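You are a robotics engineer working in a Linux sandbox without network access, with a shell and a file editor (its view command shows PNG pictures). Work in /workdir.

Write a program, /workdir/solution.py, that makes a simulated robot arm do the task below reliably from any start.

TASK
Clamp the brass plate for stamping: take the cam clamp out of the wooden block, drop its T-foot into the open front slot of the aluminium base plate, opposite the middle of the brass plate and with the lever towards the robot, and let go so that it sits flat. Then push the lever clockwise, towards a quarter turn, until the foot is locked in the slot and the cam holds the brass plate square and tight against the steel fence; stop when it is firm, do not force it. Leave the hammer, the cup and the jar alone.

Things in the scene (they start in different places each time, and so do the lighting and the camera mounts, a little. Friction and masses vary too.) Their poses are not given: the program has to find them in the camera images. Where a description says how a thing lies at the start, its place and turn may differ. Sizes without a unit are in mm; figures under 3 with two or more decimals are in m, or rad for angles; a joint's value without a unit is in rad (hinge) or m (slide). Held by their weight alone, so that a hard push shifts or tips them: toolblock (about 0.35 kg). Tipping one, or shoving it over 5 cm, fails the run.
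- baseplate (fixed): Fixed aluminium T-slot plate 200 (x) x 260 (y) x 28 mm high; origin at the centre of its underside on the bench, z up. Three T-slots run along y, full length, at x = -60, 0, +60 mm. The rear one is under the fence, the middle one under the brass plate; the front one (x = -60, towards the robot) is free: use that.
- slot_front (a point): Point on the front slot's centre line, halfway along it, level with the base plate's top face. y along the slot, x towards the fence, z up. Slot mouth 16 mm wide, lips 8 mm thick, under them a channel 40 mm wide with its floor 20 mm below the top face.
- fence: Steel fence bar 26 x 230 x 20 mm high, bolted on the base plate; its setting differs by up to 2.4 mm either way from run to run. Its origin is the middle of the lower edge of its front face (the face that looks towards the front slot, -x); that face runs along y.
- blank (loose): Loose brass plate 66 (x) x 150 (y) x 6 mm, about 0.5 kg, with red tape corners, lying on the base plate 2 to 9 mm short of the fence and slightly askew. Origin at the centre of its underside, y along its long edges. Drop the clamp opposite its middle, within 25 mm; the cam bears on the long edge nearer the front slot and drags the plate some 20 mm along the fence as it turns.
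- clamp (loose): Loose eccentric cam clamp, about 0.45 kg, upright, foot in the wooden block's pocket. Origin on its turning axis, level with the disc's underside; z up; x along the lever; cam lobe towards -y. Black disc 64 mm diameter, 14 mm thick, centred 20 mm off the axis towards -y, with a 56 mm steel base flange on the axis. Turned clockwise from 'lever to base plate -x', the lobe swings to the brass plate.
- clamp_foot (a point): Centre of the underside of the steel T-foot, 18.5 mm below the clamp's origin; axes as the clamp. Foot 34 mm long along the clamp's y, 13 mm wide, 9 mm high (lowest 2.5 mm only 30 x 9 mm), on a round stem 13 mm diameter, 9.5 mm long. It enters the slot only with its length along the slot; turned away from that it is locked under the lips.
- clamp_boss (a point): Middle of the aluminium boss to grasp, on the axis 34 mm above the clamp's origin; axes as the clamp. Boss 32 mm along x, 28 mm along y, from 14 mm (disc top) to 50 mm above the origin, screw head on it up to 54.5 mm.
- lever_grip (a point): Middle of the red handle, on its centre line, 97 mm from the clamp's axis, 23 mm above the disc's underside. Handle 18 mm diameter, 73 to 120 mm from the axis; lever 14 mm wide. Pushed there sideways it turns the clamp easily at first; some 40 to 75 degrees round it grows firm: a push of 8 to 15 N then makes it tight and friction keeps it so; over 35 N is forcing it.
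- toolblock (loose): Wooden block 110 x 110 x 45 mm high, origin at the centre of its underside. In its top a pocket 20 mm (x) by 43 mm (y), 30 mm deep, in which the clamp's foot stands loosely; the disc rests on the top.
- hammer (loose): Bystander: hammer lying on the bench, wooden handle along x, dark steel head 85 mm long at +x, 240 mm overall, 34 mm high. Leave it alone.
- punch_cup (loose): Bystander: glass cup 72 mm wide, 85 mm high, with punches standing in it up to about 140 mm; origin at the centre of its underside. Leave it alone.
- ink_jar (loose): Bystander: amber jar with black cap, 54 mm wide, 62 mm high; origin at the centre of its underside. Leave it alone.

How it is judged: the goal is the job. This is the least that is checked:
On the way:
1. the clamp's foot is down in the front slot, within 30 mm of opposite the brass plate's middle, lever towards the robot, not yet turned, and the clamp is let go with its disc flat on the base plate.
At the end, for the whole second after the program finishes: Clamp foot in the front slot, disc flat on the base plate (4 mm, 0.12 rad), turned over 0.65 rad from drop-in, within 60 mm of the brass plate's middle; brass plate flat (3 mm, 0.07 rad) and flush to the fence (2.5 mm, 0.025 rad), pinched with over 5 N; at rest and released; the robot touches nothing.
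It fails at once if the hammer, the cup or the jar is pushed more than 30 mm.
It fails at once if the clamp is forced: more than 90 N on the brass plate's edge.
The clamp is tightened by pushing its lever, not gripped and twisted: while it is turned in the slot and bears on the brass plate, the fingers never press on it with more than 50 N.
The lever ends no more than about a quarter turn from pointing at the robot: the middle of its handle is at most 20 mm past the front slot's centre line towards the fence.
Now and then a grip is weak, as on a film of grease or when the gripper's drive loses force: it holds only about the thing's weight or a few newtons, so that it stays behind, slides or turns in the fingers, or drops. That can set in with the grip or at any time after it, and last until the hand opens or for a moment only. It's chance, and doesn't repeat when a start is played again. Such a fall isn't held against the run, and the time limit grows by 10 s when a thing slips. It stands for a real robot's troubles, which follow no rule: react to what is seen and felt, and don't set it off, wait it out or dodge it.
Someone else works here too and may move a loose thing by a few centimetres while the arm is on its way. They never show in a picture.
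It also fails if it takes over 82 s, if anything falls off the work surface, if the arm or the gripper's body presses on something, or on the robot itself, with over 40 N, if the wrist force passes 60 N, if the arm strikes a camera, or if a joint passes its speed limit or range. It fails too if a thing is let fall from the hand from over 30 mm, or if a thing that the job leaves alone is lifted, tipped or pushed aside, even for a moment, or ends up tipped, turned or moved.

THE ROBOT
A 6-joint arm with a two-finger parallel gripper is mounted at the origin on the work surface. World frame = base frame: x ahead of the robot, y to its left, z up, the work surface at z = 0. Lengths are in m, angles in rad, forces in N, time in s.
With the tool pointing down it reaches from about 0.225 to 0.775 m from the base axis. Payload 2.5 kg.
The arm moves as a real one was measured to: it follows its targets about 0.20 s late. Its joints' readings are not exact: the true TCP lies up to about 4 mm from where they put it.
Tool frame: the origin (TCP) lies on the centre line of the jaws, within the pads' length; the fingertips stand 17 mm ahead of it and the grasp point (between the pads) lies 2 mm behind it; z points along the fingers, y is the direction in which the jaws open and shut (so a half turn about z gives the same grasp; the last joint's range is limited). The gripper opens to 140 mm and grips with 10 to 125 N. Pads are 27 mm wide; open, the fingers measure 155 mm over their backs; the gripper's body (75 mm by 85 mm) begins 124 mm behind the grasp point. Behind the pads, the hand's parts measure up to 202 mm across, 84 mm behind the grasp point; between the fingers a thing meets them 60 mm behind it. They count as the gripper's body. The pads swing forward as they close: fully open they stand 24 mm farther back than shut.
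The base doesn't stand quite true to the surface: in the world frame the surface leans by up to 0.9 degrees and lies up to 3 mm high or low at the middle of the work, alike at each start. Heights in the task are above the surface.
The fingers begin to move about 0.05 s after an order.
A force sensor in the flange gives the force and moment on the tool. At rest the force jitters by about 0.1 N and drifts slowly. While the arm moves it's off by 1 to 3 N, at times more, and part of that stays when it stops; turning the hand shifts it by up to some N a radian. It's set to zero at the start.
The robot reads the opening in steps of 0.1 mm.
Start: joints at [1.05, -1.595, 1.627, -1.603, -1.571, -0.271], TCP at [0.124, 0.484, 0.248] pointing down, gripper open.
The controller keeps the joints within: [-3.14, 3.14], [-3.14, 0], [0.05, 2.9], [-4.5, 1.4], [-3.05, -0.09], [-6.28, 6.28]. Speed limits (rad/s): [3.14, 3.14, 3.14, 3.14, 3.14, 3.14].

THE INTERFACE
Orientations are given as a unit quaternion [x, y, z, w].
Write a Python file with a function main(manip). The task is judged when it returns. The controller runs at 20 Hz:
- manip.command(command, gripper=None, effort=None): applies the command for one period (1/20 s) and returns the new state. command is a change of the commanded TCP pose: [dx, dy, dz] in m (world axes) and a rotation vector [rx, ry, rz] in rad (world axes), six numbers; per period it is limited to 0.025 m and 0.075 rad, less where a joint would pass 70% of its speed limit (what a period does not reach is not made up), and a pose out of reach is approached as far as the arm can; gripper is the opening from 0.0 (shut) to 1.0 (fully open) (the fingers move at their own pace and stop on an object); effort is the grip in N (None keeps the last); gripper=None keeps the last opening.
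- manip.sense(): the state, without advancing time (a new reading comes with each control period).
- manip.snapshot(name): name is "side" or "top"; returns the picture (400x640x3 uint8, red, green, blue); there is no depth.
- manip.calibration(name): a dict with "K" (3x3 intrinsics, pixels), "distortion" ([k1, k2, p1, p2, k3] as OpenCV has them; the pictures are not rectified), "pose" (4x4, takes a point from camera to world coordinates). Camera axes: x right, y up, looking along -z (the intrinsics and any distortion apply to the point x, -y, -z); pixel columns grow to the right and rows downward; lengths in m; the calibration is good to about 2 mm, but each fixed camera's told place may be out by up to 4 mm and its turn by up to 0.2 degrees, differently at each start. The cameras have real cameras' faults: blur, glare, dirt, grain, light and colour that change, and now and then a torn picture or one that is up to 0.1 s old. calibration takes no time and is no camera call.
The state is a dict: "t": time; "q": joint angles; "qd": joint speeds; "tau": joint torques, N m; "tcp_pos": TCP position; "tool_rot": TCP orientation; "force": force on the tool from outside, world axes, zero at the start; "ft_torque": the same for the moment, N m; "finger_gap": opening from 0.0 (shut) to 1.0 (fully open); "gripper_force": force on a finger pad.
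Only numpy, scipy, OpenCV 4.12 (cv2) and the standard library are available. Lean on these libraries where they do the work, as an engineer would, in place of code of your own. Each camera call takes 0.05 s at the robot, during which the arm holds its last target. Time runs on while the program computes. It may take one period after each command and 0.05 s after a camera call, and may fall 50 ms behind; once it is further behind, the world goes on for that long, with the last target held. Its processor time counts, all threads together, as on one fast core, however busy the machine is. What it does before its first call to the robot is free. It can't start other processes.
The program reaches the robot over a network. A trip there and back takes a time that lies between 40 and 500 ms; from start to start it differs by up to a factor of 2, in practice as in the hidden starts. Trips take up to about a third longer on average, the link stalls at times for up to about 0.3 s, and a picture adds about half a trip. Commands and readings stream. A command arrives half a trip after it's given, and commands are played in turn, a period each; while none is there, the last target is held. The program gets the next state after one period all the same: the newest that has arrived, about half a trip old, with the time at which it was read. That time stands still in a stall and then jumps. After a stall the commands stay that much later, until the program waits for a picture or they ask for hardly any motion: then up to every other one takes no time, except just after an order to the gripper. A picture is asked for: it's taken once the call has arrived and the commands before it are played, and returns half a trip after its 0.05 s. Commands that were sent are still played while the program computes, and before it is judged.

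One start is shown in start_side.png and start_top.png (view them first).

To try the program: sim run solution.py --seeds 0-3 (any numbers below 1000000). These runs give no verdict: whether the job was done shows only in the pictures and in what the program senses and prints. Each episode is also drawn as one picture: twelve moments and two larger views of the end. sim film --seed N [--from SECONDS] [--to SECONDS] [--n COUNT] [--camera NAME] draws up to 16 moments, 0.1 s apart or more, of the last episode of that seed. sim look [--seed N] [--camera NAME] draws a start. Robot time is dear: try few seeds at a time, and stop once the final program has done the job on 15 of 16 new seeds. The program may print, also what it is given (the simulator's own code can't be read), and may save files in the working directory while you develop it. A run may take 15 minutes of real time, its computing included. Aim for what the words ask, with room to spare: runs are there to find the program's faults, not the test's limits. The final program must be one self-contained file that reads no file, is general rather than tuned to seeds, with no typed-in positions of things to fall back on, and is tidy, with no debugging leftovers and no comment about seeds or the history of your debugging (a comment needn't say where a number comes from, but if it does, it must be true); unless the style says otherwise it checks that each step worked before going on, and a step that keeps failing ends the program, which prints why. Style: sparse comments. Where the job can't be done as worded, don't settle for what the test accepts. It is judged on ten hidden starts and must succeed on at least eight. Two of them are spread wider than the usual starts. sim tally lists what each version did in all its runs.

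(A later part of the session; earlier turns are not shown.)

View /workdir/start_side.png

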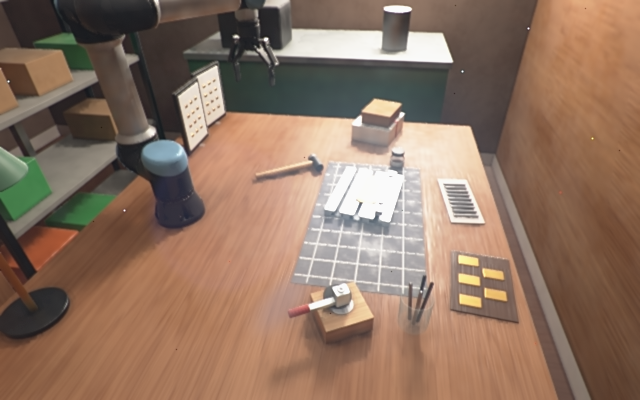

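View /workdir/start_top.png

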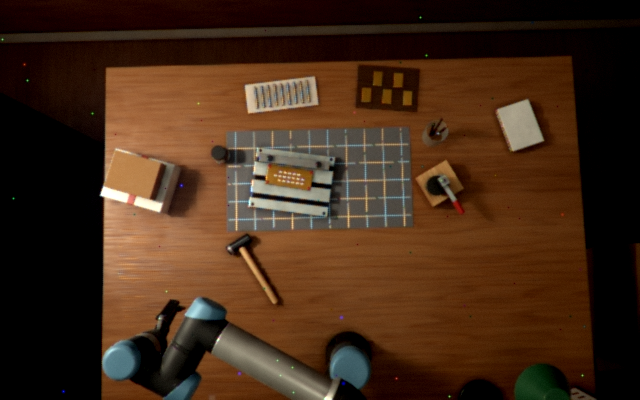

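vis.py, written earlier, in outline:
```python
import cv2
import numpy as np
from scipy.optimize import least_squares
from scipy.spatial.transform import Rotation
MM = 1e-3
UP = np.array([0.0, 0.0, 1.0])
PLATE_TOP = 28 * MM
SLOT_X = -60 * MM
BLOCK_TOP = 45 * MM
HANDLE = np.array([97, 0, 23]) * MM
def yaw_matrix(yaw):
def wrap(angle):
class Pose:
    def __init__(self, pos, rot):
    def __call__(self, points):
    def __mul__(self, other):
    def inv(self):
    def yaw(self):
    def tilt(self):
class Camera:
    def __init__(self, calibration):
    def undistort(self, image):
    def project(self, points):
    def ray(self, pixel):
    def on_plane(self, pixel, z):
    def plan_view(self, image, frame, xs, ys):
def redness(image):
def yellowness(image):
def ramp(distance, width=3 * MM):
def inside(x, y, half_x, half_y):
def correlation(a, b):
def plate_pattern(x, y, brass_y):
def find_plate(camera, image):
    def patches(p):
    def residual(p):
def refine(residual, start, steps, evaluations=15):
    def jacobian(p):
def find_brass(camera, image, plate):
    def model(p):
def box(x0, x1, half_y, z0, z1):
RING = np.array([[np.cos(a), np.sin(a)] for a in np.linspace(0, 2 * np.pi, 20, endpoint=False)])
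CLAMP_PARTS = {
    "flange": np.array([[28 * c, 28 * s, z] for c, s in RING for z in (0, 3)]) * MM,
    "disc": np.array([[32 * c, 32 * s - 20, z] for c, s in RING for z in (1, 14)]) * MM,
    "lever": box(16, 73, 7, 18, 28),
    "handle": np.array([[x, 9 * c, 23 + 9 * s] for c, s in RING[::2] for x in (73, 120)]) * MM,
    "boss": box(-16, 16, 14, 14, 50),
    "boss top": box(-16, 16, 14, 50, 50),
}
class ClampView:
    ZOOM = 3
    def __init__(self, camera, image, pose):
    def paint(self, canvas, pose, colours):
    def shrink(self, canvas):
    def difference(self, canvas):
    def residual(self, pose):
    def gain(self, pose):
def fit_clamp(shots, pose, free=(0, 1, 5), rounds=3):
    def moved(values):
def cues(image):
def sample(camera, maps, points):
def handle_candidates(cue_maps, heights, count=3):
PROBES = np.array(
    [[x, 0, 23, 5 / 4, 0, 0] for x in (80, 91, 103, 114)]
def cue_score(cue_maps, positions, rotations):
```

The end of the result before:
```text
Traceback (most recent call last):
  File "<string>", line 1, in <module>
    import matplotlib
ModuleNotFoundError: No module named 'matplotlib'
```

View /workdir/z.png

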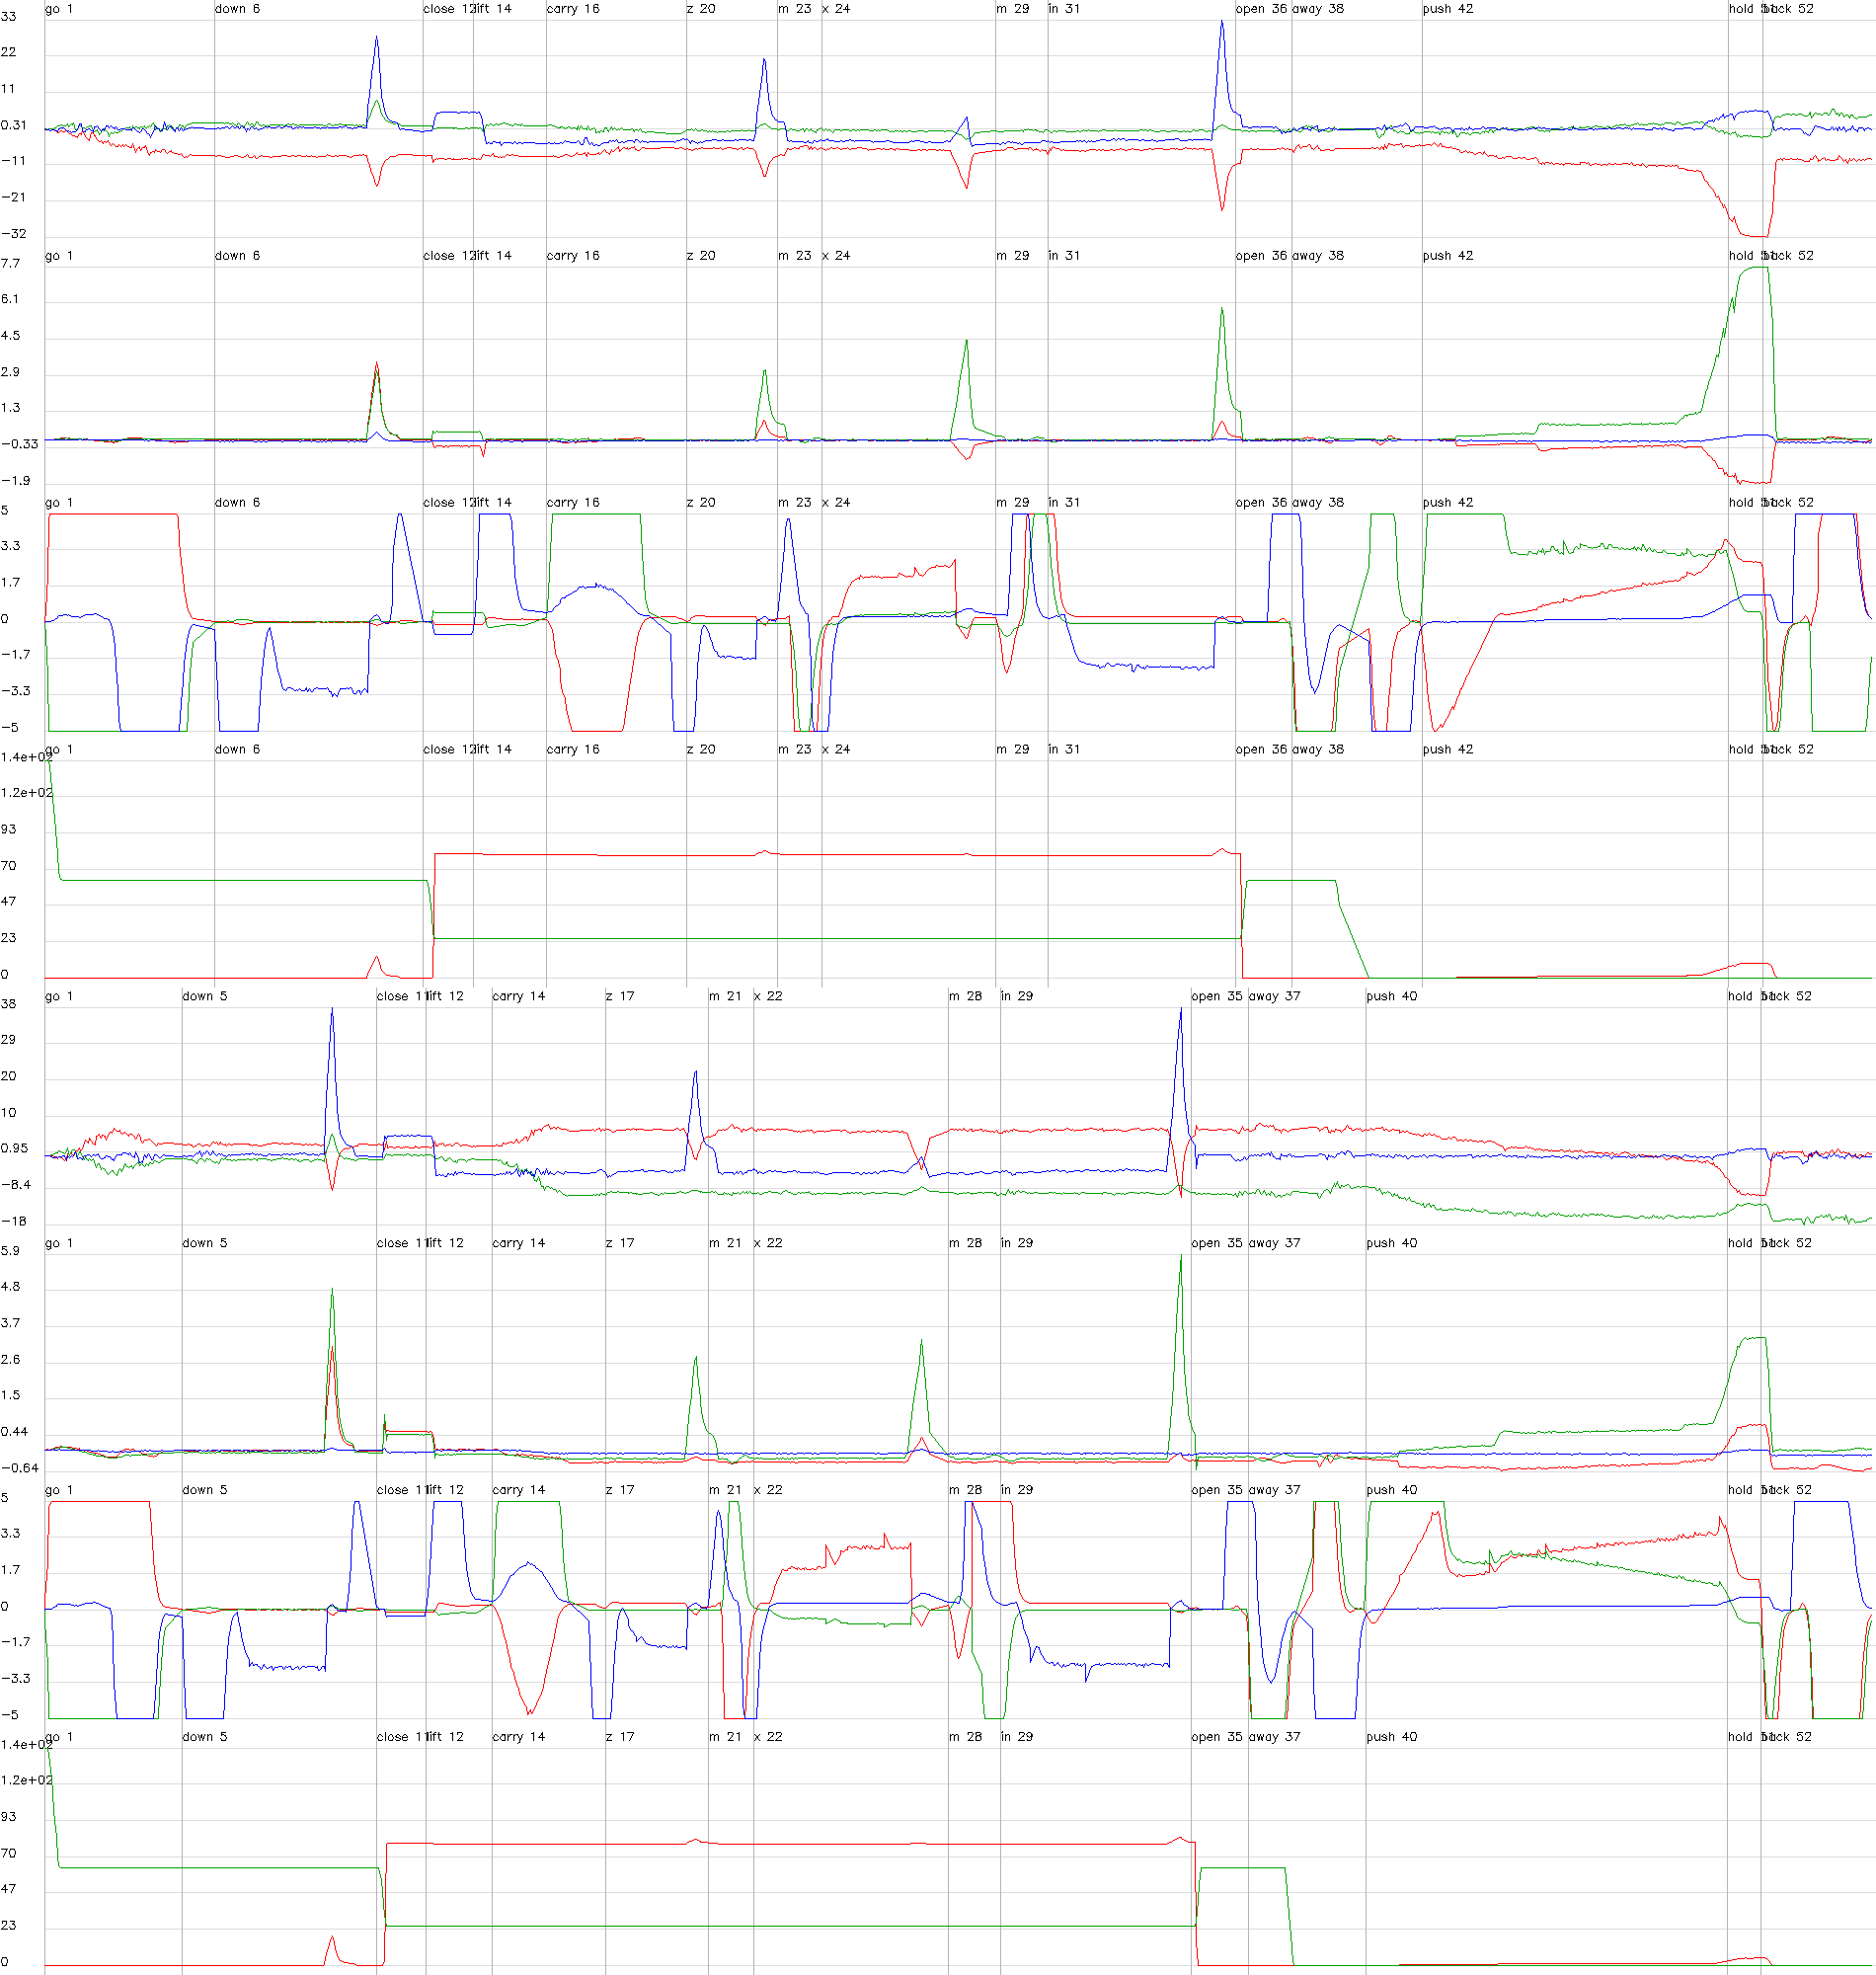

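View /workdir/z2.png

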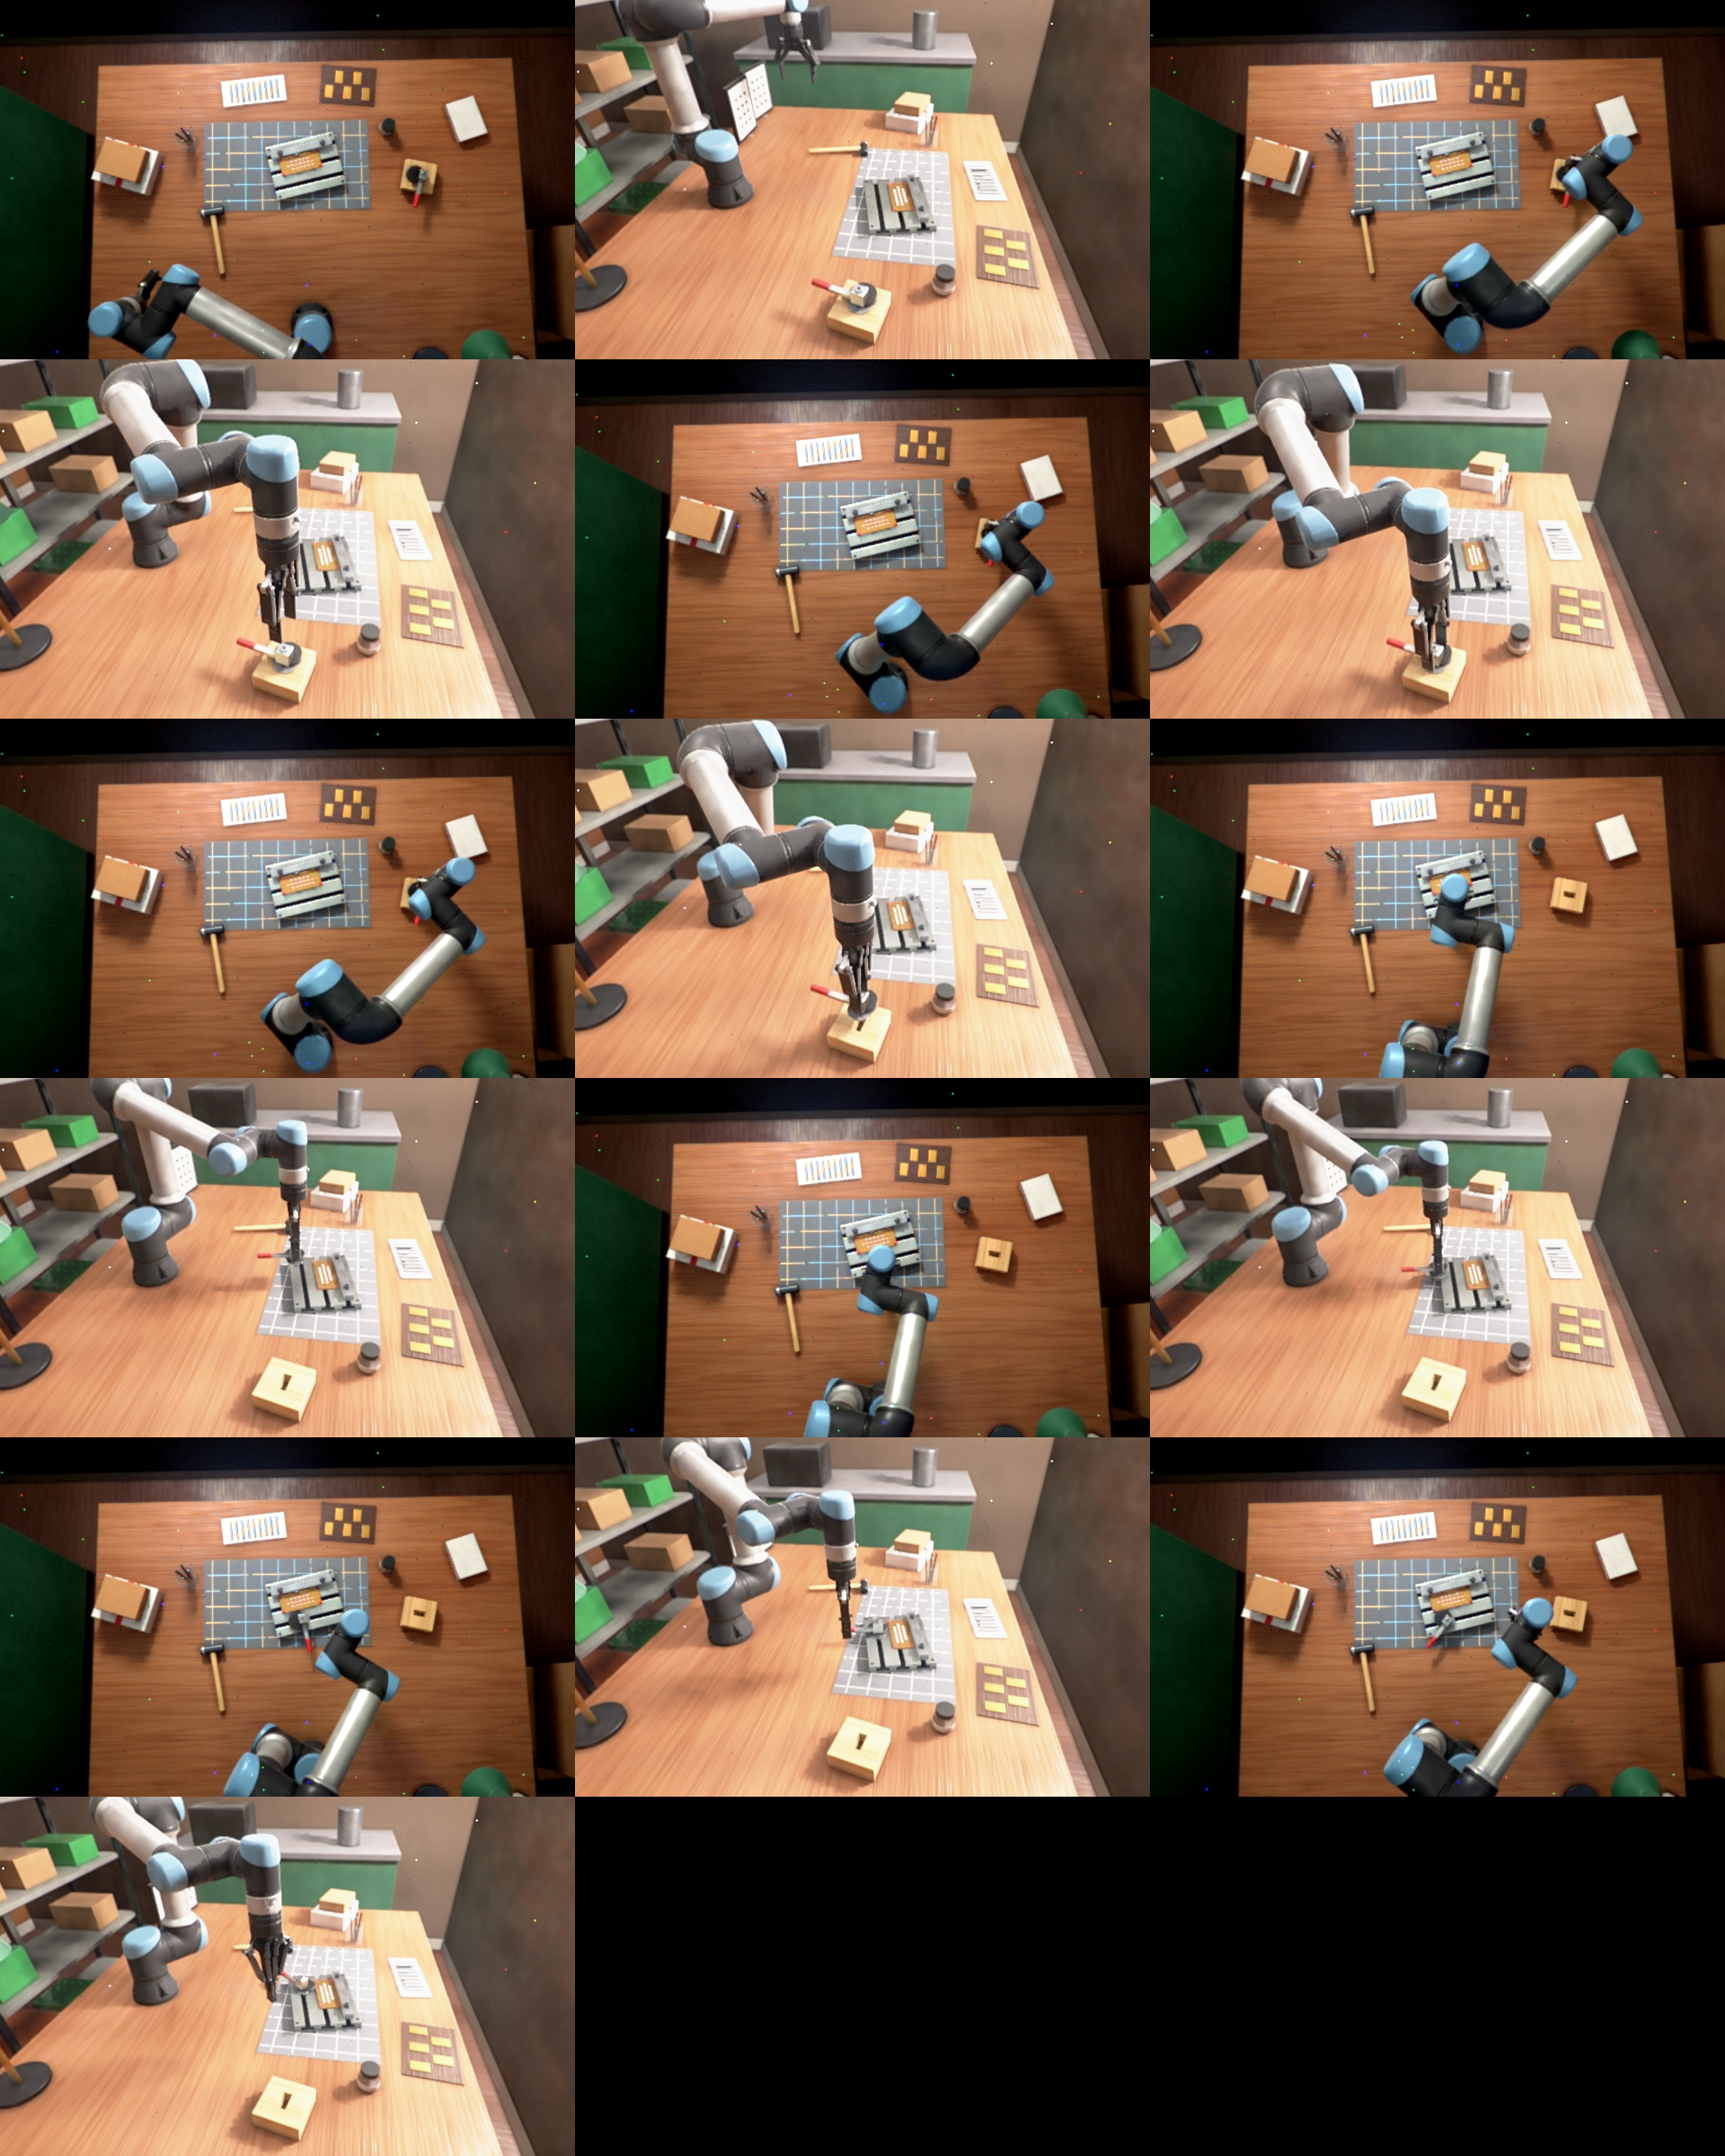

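```bash
cd /workdir; cat > t3.py <<'E'
from vis import *
import vis,dbg,pickle
np.set_printoptions(precision=2,suppress=True,linewidth=200)
o=[]
for f in('e_28577','e_30072'):
    d=pickle.load(open(f'data/{f}.pkl','rb'));cams=[Camera(d['cal'][n]) for n in('top','side')]
    P,_=find_plate(cams[0],d['pics'][0][1][0].astype(np.float32))
    y=find_brass(cams[0],d['pics'][0][1][0].astype(np.float32),P)[0].pos[1]
    for k,phi in((-2,0),(-1,1.15)):
      for c,im in zip(cams,d['pics'][k][1]):
        A=Pose(P([SLOT_X,y,0]),P.yaw+np.pi-phi); A=fit_clamp([(c,im.astype(np.float32))],A)
        o.append(dbg.overlay(vis,c,im,A,90,5))
    L=d['log']
    for tag in('x','z','push'):
        idx=[i for i,l in enumerate(L) if l['tag']==tag]; b=L[idx[10]]
        print(tag)
        if tag=='push': idx=idx[:-20:8]+list(range(idx[-20],idx[-1]+36,2))
        else: idx=idx[-18:-4]
        for i in idx:
            l=L[i];R=Rotation.from_quat(l['tool_rot']).as_matrix()
            print(round(l['t'],2),round(l.get('phi',0),3),P.inv()(l['tcp_pos'])*1e3,(l['force']-b['force'])@R,(l['ft_torque']-b['ft_torque'])@R,round(l['gripper_force'],1))
cv2.imwrite('z.png',dbg.grid(o,4))
E
python3 t3.py
```

View /workdir/z.png

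```text
x
27.74 0 [-108.61   12.41   43.81] [-0.57  0.26 -0.11] [-0.   -0.01  0.01] 79.0
27.8 0 [-108.32   12.42   43.81] [-0.49  0.19  0.26] [-0.    0.    0.01] 79.0
27.84 0 [-108.11   12.41   43.81] [-0.36  0.09  0.11] [0.01 0.   0.  ] 79.0
27.89 0 [-107.9    12.41   43.81] [-1.46  0.02 -0.55] [ 0.02 -0.45  0.  ] 79.0
27.94 0 [-107.79   12.41   43.76] [-2.63 -0.07 -1.19] [ 0.03 -0.9  -0.02] 79.0
27.99 0 [-107.66   12.41   43.72] [-3.82 -0.07 -1.91] [ 0.02 -1.35 -0.04] 79.1
28.02 0 [-107.61   12.41   43.69] [-4.59  0.01 -2.34] [ 0.04 -1.58 -0.04] 79.1
28.05 0 [-107.52   12.41   43.67] [-5.14  0.04 -2.68] [ 0.05 -1.88 -0.05] 79.2
28.15 0 [-107.29   12.4    43.59] [-7.6  -0.16 -4.29] [ 0.08 -2.83 -0.07] 79.3
28.2 0 [-107.17   12.4    43.56] [-9.04 -0.16 -4.99] [ 0.11 -3.31 -0.06] 79.4
28.23 0 [-107.11   12.4    43.54] [-9.62  0.02 -5.49] [ 0.11 -3.55 -0.05] 79.5
28.28 0 [-106.97   12.4    43.5 ] [-11.14   0.07  -6.46] [ 0.12 -4.1  -0.07] 79.6
28.33 0 [-106.87   12.4    43.47] [-12.09   0.2   -7.06] [ 0.15 -4.51 -0.07] 79.7
28.35 0 [-106.87   12.39   43.47] [-11.97  -0.08  -7.2 ] [ 0.15 -4.47 -0.07] 79.7
z
21.77 0 [-84.23  12.4   55.31] [ 0.06  0.   -0.47] [-0.    0.01  0.01] 78.9
21.82 0 [-84.23  12.4   55.06] [ 0.02 -0.25 -0.79] [-0.01  0.    0.01] 78.9
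21.88 0 [-84.23  12.4   54.82] [-0.06 -0.06 -0.6 ] [0.   0.02 0.  ] 78.9
21.93 0 [-84.23  12.4   54.55] [-0.22 -0.23 -0.41] [0.   0.01 0.  ] 78.9
21.99 0 [-84.23  12.4   54.28] [-0.36 -0.04 -0.45] [-0.    0.02  0.  ] 78.9
22.03 0 [-84.23  12.4   54.08] [-0.86 -0.54 -3.05] [ 0.08 -0.15  0.02] 79.3
22.08 0 [-84.13  12.38  54.02] [-2.27 -1.44 -8.12] [ 0.46 -0.8   0.01] 79.8
22.13 0 [-84.07  12.37  53.97] [ -3.57  -2.16 -12.24] [ 0.72 -1.3  -0.  ] 80.2
22.18 0 [-83.99  12.35  53.92] [ -5.04  -2.9  -16.66] [ 1.   -1.8  -0.02] 80.7
22.23 0 [-83.93  12.33  53.88] [ -6.26  -3.3  -20.68] [ 1.24 -2.3  -0.02] 81.1
22.28 0 [-83.86  12.32  53.84] [ -7.74  -3.95 -25.05] [ 1.53 -2.79 -0.01] 81.6
22.33 0 [-83.84  12.33  53.85] [ -7.88  -3.98 -24.04] [ 1.47 -2.86 -0.01] 81.5
22.37 0 [-83.91  12.34  53.89] [ -6.72  -3.34 -19.38] [ 1.19 -2.41 -0.03] 81.2
22.43 0 [-84.03  12.38  53.96] [ -4.79  -2.17 -12.98] [ 0.82 -1.69 -0.01] 80.4
push
41.96 -0.185 [-151.8   -23.14   29.21] [-0.17 -0.78 -0.82] [ 0.    0.02 -0.02] 0.0
42.37 -0.065 [-152.8   -20.33   28.99] [-0.18 -0.6  -0.65] [ 0.01  0.02 -0.02] 0.0
42.76 0.055 [-155.81   -9.77   29.  ] [-0.99 -0.64 -0.55] [ 0.01 -0.   -0.  ] 0.0
43.15 0.175 [-157.79    1.53   28.99] [-2.66 -0.81 -0.53] [-0.2  -0.16 -0.01] 0.3
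43.58 0.295 [-158.37   14.05   28.99] [-3.03 -0.69 -0.36] [-0.2  -0.17  0.  ] 0.3
43.96 0.415 [-157.52   25.33   28.97] [-3.58 -0.99 -0.75] [-0.2  -0.16  0.01] 0.3
44.36 0.48 [-155.27   36.9    28.97] [-4.37 -0.81 -0.58] [-0.2  -0.19  0.03] 0.3
44.76 0.512 [-153.75   42.37   28.96] [-4.76 -0.57  0.2 ] [-0.21 -0.2   0.04] 0.3
45.15 0.544 [-152.77   45.32   28.95] [-5.02 -0.49 -0.4 ] [-0.22 -0.2   0.02] 0.3
45.54 0.576 [-151.83   48.14   28.91] [-5.76  0.69 -0.62] [-0.65 -0.51  0.01] 1.0
45.95 0.608 [-150.62   51.15   28.88] [-6.09  0.63 -0.38] [-0.58 -0.45  0.02] 0.9
46.36 0.64 [-149.31   54.09   28.88] [-6.08  0.5  -0.18] [-0.55 -0.44  0.03] 0.8
46.76 0.672 [-148.09   56.59   28.87] [-6.05  0.62 -0.05] [-0.56 -0.42  0.  ] 0.8
47.17 0.704 [-146.61   59.42   28.87] [-6.64  0.46 -0.  ] [-0.56 -0.44  0.03] 0.8
47.54 0.736 [-145.16   62.     28.86] [-6.49  0.69 -0.62] [-0.56 -0.46  0.03] 0.8
47.96 0.768 [-143.46   64.81   28.86] [-6.68  0.46 -0.33] [-0.58 -0.44  0.02] 0.8
48.37 0.8 [-141.71   67.51   28.86] [-7.1   0.5  -0.26] [-0.59 -0.44  0.03] 0.8
48.74 0.832 [-140.02   69.93   28.85] [-7.17  0.93  0.08] [-0.58 -0.46  0.04] 0.8
49.15 0.864 [-138.09   72.51   28.85] [-7.06  1.3  -0.51] [-0.6  -0.39  0.04] 0.8
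49.58 0.896 [-136.01   75.13   28.85] [-7.64  0.85 -0.41] [-0.59 -0.45  0.01] 0.8
49.94 0.928 [-134.27   77.33   28.78] [-8.5   2.36 -0.67] [-0.91 -0.67  0.01] 1.3
50.12 0.94 [-133.33   78.42   28.76] [-8.86  2.47 -0.38] [-0.97 -0.73  0.03] 1.3
50.21 0.948 [-132.89   78.91   28.76] [-8.7   2.58 -0.33] [-0.97 -0.74  0.02] 1.4
50.31 0.956 [-132.38   79.49   28.75] [-9.03  2.75 -0.42] [-1.06 -0.8   0.01] 1.5
50.42 0.964 [-131.97   80.16   28.67] [-10.4    5.07  -2.02] [-1.76 -1.24 -0.01] 2.5
50.52 0.972 [-131.63   80.67   28.6 ] [-11.04   6.44  -2.61] [-2.17 -1.48 -0.03] 3.1
50.62 0.98 [-131.25   81.23   28.54] [-11.37   7.77  -3.11] [-2.64 -1.73 -0.05] 3.7
50.72 0.988 [-130.86   81.79   28.47] [-12.61   9.04  -3.19] [-3.04 -1.95 -0.07] 4.3
50.8 0.996 [-130.58   82.25   28.4 ] [-12.04  10.02  -3.01] [-3.37 -1.85 -0.09] 4.7
50.92 1.004 [-130.11   82.89   28.31] [-14.1   11.41  -4.19] [-4.02 -2.51 -0.12] 5.7
51.0 1.012 [-129.84   83.38   28.23] [-13.6   12.53  -3.47] [-4.22 -2.25 -0.12] 5.9
51.12 0 [-129.35   84.     28.14] [-15.77  14.75  -4.  ] [-4.98 -2.92 -0.15] 7.1
51.22 0 [-129.03   84.57   28.03] [-17.14  16.21  -4.6 ] [-5.48 -3.42 -0.18] 7.7
51.3 0 [-128.56   85.03   28.  ] [-17.18  15.97  -3.95] [-5.36 -3.31 -0.18] 7.6
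51.41 0 [-128.25   85.59   27.87] [-17.94  18.3   -4.86] [-6.18 -3.65 -0.21] 8.7
51.52 0 [-128.06   85.94   27.78] [-18.67  19.81  -5.3 ] [-6.51 -3.9  -0.22] 9.1
51.62 0 [-127.96   86.14   27.75] [-19.15  20.12  -5.42] [-6.6  -3.96 -0.23] 9.3
51.71 0 [-127.93   86.19   27.75] [-18.91  20.21  -5.44] [-6.7  -3.99 -0.23] 9.4
51.83 0 [-127.93   86.2    27.74] [-18.93  20.49  -5.64] [-6.74 -3.99 -0.25] 9.5
51.92 0 [-127.93   86.2    27.74] [-19.07  20.42  -5.66] [-6.78 -3.99 -0.24] 9.5
52.02 0 [-127.93   86.2    27.74] [-19.11  20.54  -5.47] [-6.77 -3.99 -0.24] 9.5
52.12 0 [-127.93   86.2    27.74] [-19.12  20.49  -5.55] [-6.77 -4.01 -0.25] 9.5
52.22 0 [-127.93   86.21   27.74] [-19.11  20.47  -5.34] [-6.77 -3.98 -0.23] 9.5
52.29 0 [-127.93   86.2    27.74] [-19.14  20.47  -5.36] [-6.76 -3.99 -0.24] 9.5
52.42 0 [-127.9    85.63   27.93] [-15.84  13.08  -2.32] [-4.45 -2.8  -0.15] 6.3
52.52 0 [-128.54   83.52   28.5 ] [-7.82  0.61  0.12] [-0.45 -0.24  0.05] 0.7
52.62 0 [-130.42   80.66   28.94] [-7.05 -0.45 -0.46] [ 0.02 -0.03  0.07] 0.0
52.73 0 [-133.13   77.76   29.02] [-7.83 -0.54 -0.26] [-0.01 -0.03  0.07] 0.0
52.83 0 [-134.49   76.41   29.01] [-7.56 -0.9  -0.27] [-0.01 -0.04  0.06] 0.0
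x
26.33 0 [-105.13    1.65   44.18] [-0.28  0.7   0.46] [-0.01 -0.02 -0.01] 78.2
26.38 0 [-104.89    1.65   44.18] [-0.58  1.01  0.65] [-0.03 -0.01  0.01] 78.2
26.42 0 [-104.71    1.65   44.18] [-0.36  0.84  0.5 ] [-0.02 -0.01  0.  ] 78.2
26.48 0 [-104.39    1.65   44.18] [-0.87  0.79  0.13] [-0.01 -0.19  0.  ] 78.2
26.52 0 [-104.27    1.66   44.14] [-2.07  0.6  -0.25] [-0.04 -0.58 -0.03] 78.3
26.58 0 [-104.14    1.67   44.08] [-3.36  0.93 -0.75] [-0.06 -1.02 -0.05] 78.3
26.62 0 [-104.03    1.67   44.04] [-3.98  1.13 -1.1 ] [-0.07 -1.34 -0.06] 78.4
26.68 0 [-103.9     1.68   43.97] [-5.48  0.89 -1.48] [-0.09 -1.8  -0.06] 78.4
26.73 0 [-103.78    1.69   43.92] [-6.34  1.15 -1.89] [-0.1 -2.2 -0.1] 78.5
26.76 0 [-103.73    1.69   43.89] [-6.78  1.31 -1.93] [-0.11 -2.39 -0.09] 78.5
26.83 0 [-103.55    1.7    43.82] [-8.5   1.21 -2.94] [-0.14 -2.97 -0.1 ] 78.5
26.88 0 [-103.45    1.71   43.75] [-9.66  1.32 -3.28] [-0.15 -3.38 -0.12] 78.6
26.92 0 [-103.37    1.71   43.72] [-10.21   1.24  -3.53] [-0.16 -3.65 -0.11] 78.6
26.92 0 [-103.37    1.71   43.72] [-10.21   1.24  -3.53] [-0.16 -3.65 -0.11] 78.6
z
19.62 0 [-84.28   1.66  55.68] [ 0.31 -0.15 -0.16] [-0.    0.01 -0.  ] 78.2
19.67 0 [-84.29   1.65  55.42] [-0.08 -0.21 -0.06] [ 0.01 -0.   -0.  ] 78.2
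19.73 0 [-84.29   1.66  55.1 ] [ 0.13  0.01 -0.46] [-0. -0.  0.] 78.2
19.78 0 [-84.28   1.66  54.85] [ 0.31 -0.09 -0.32] [ 0.02 -0.01 -0.  ] 78.2
19.82 0 [-84.29   1.66  54.64] [-0.02  0.21 -0.14] [ 0.01 -0.01  0.  ] 78.2
19.88 0 [-84.21   1.68  54.49] [-1.32  0.35 -5.33] [-0.09 -0.49 -0.  ] 78.8
19.92 0 [-84.13   1.69  54.43] [-2.03  0.39 -8.66] [-0.15 -0.88  0.01] 79.2
19.98 0 [-84.02   1.71  54.35] [ -3.77   0.72 -13.76] [-0.27 -1.48  0.01] 79.7
20.02 0 [-83.95   1.73  54.31] [ -4.75   0.69 -17.02] [-0.35 -1.88  0.  ] 80.0
20.07 0 [-83.88   1.75  54.25] [ -5.81   0.79 -20.82] [-0.46 -2.35  0.02] 80.4
20.13 0 [-83.78   1.76  54.18] [ -7.31   1.22 -25.49] [-0.57 -2.9  -0.01] 80.9
20.17 0 [-83.75   1.77  54.18] [ -7.68   1.28 -25.95] [-0.6  -3.03 -0.01] 81.0
20.22 0 [-83.85   1.76  54.26] [ -6.49   1.11 -19.83] [-0.48 -2.52 -0.  ] 80.4
20.28 0 [-84.     1.74  54.34] [ -4.56   0.96 -13.27] [-0.34 -1.77  0.02] 79.6
push
40.17 -0.185 [-151.81  -33.74   29.29] [-0.54 -1.99 -0.24] [ 0.04 -0.01 -0.04] 0.0
40.57 -0.065 [-153.13  -29.94   29.  ] [-0.46 -1.28  0.18] [ 0.01 -0.02 -0.02] 0.0
40.98 0.055 [-156.23  -18.49   29.  ] [-0.54  0.55  0.52] [-0.03 -0.    0.  ] 0.0
41.38 0.175 [-157.97   -7.33   28.96] [-0.56  1.79  0.29] [-0.26 -0.14  0.  ] 0.3
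41.78 0.295 [-158.35    4.45   28.96] [-0.9   2.94  0.09] [-0.32 -0.12 -0.01] 0.3
42.15 0.415 [-157.45   15.22   28.96] [-0.16  3.56  0.23] [-0.32 -0.12  0.  ] 0.3
42.58 0.48 [-154.95   27.56   28.95] [0.1  5.08 0.12] [-0.36 -0.1   0.02] 0.3
42.97 0.512 [-153.63   32.2    28.93] [0.02 5.06 0.21] [-0.39 -0.1   0.01] 0.3
43.38 0.544 [-152.55   35.35   28.94] [0.   5.04 0.65] [-0.39 -0.09  0.02] 0.3
43.76 0.576 [-151.5    38.11   28.94] [ 0.22  5.77 -0.04] [-0.41 -0.09  0.03] 0.3
44.18 0.608 [-150.46   40.82   28.89] [ 0.33  6.83 -0.14] [-0.75 -0.28  0.01] 0.8
44.58 0.64 [-149.36   43.37   28.85] [0.34 7.27 0.17] [-0.76 -0.3   0.02] 0.8
44.98 0.672 [-148.02   46.14   28.85] [0.87 7.07 0.56] [-0.73 -0.26 -0.01] 0.8
45.35 0.704 [-146.65   48.76   28.85] [0.65 7.76 0.3 ] [-0.75 -0.3  -0.  ] 0.8
45.77 0.736 [-145.03   51.62   28.85] [0.36 7.86 0.22] [-0.77 -0.28  0.01] 0.8
46.17 0.768 [-143.36   54.37   28.85] [1.16 8.18 0.14] [-0.78 -0.26  0.01] 0.8
46.57 0.8 [-141.67   56.95   28.84] [1.24 8.09 0.08] [-0.75 -0.23 -0.  ] 0.8
46.98 0.832 [-139.79   59.64   28.84] [1.1  8.02 0.49] [-0.76 -0.24  0.02] 0.8
47.37 0.864 [-137.97   62.05   28.84] [1.86 8.55 0.16] [-0.78 -0.22 -0.  ] 0.8
47.77 0.896 [-136.     64.51   28.85] [1.94 8.94 0.49] [-0.8  -0.18  0.  ] 0.8
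48.18 0.928 [-133.87   67.01   28.85] [2.5 9.1 0.4] [-0.8  -0.2   0.02] 0.8
48.58 0.96 [-131.75   69.34   28.85] [2.45 9.26 0.1 ] [-0.79 -0.18  0.02] 0.8
48.98 0.992 [-129.55   71.6    28.85] [2.84 9.06 0.26] [-0.82 -0.21  0.02] 0.8
49.38 1.024 [-127.28   73.79   28.85] [2.9  9.29 0.23] [-0.8  -0.17  0.03] 0.8
49.78 1.056 [-125.01   75.91   28.82] [ 3.02 10.11  0.16] [-0.95 -0.24  0.01] 1.0
49.98 1.072 [-123.82   76.93   28.81] [ 2.87 10.18  0.26] [-0.98 -0.28  0.01] 1.0
50.08 1.08 [-123.27   77.4    28.81] [3.11 9.63 0.75] [-0.98 -0.27  0.02] 1.0
50.16 1.088 [-122.76   77.81   28.81] [ 2.94 10.12  0.51] [-0.97 -0.27  0.01] 1.0
50.27 1.096 [-122.05   78.4    28.81] [ 3.27 10.03  0.59] [-0.96 -0.24  0.02] 1.0
50.38 1.104 [-121.44   78.89   28.81] [3.2  9.88 0.42] [-0.97 -0.28  0.02] 1.0
50.47 1.112 [-120.88   79.34   28.81] [ 3.2  10.56  0.53] [-1.   -0.27  0.01] 1.0
50.58 1.12 [-120.16   79.91   28.81] [ 3.2  10.28  0.5 ] [-1.01 -0.28  0.01] 1.1
50.68 1.128 [-119.61   80.4    28.78] [ 2.31 11.15 -0.15] [-1.29 -0.5  -0.  ] 1.5
50.73 1.136 [-119.36   80.64   28.75] [ 2.84 11.72 -0.17] [-1.4  -0.49 -0.01] 1.6
50.88 1.144 [-118.6    81.39   28.68] [ 1.93 13.27  0.  ] [-1.8  -0.72 -0.04] 2.2
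50.98 0 [-118.1    81.87   28.63] [ 1.78 13.8  -0.15] [-2.06 -0.89 -0.05] 2.6
51.08 0 [-117.59   82.35   28.58] [ 1.14 15.24 -0.55] [-2.46 -1.18 -0.06] 3.1
51.17 0 [-117.13   82.79   28.53] [ 0.54 16.17 -0.6 ] [-2.75 -1.31 -0.08] 3.6
51.28 0 [-116.68   83.28   28.46] [-0.67 16.99 -1.31] [-3.11 -1.58 -0.09] 4.1
51.38 0 [-116.45   83.5    28.43] [-0.19 17.45 -1.24] [-3.25 -1.58 -0.1 ] 4.3
51.48 0 [-116.38   83.6    28.42] [-0.48 17.48 -1.44] [-3.35 -1.65 -0.11] 4.4
51.58 0 [-116.34   83.65   28.42] [-0.7  17.31 -1.62] [-3.32 -1.67 -0.1 ] 4.4
51.68 0 [-116.33   83.67   28.42] [-0.66 17.65 -1.73] [-3.34 -1.69 -0.11] 4.4
51.77 0 [-116.33   83.67   28.42] [-0.32 17.56 -1.45] [-3.35 -1.68 -0.11] 4.5
51.88 0 [-116.33   83.67   28.42] [-0.57 17.56 -1.6 ] [-3.35 -1.68 -0.11] 4.5
51.98 0 [-116.32   83.68   28.42] [-0.5  17.74 -1.64] [-3.36 -1.69 -0.11] 4.5
52.08 0 [-116.33   83.67   28.41] [-0.54 17.74 -1.69] [-3.37 -1.7  -0.12] 4.5
52.17 0 [-116.32   83.61   28.42] [-0.1  16.03 -0.58] [-2.95 -1.46 -0.09] 3.9
52.27 0 [-116.59   82.73   28.58] [ 4.02 10.25  1.48] [-0.96 -0.14  0.02] 1.0
52.38 0 [-118.3    80.72   28.95] [5.65 7.78 0.51] [-0.24  0.22  0.06] 0.0
52.48 0 [-121.88   77.87   28.99] [5.68 7.63 0.06] [-0.28  0.23  0.06] 0.0
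52.55 0 [-123.73   76.41   29.  ] [5.5  7.62 0.15] [-0.3   0.23  0.05] 0.0
52.67 0 [-125.55   74.98   29.03] [5.48 7.25 0.81] [-0.28  0.23  0.06] 0.0
```

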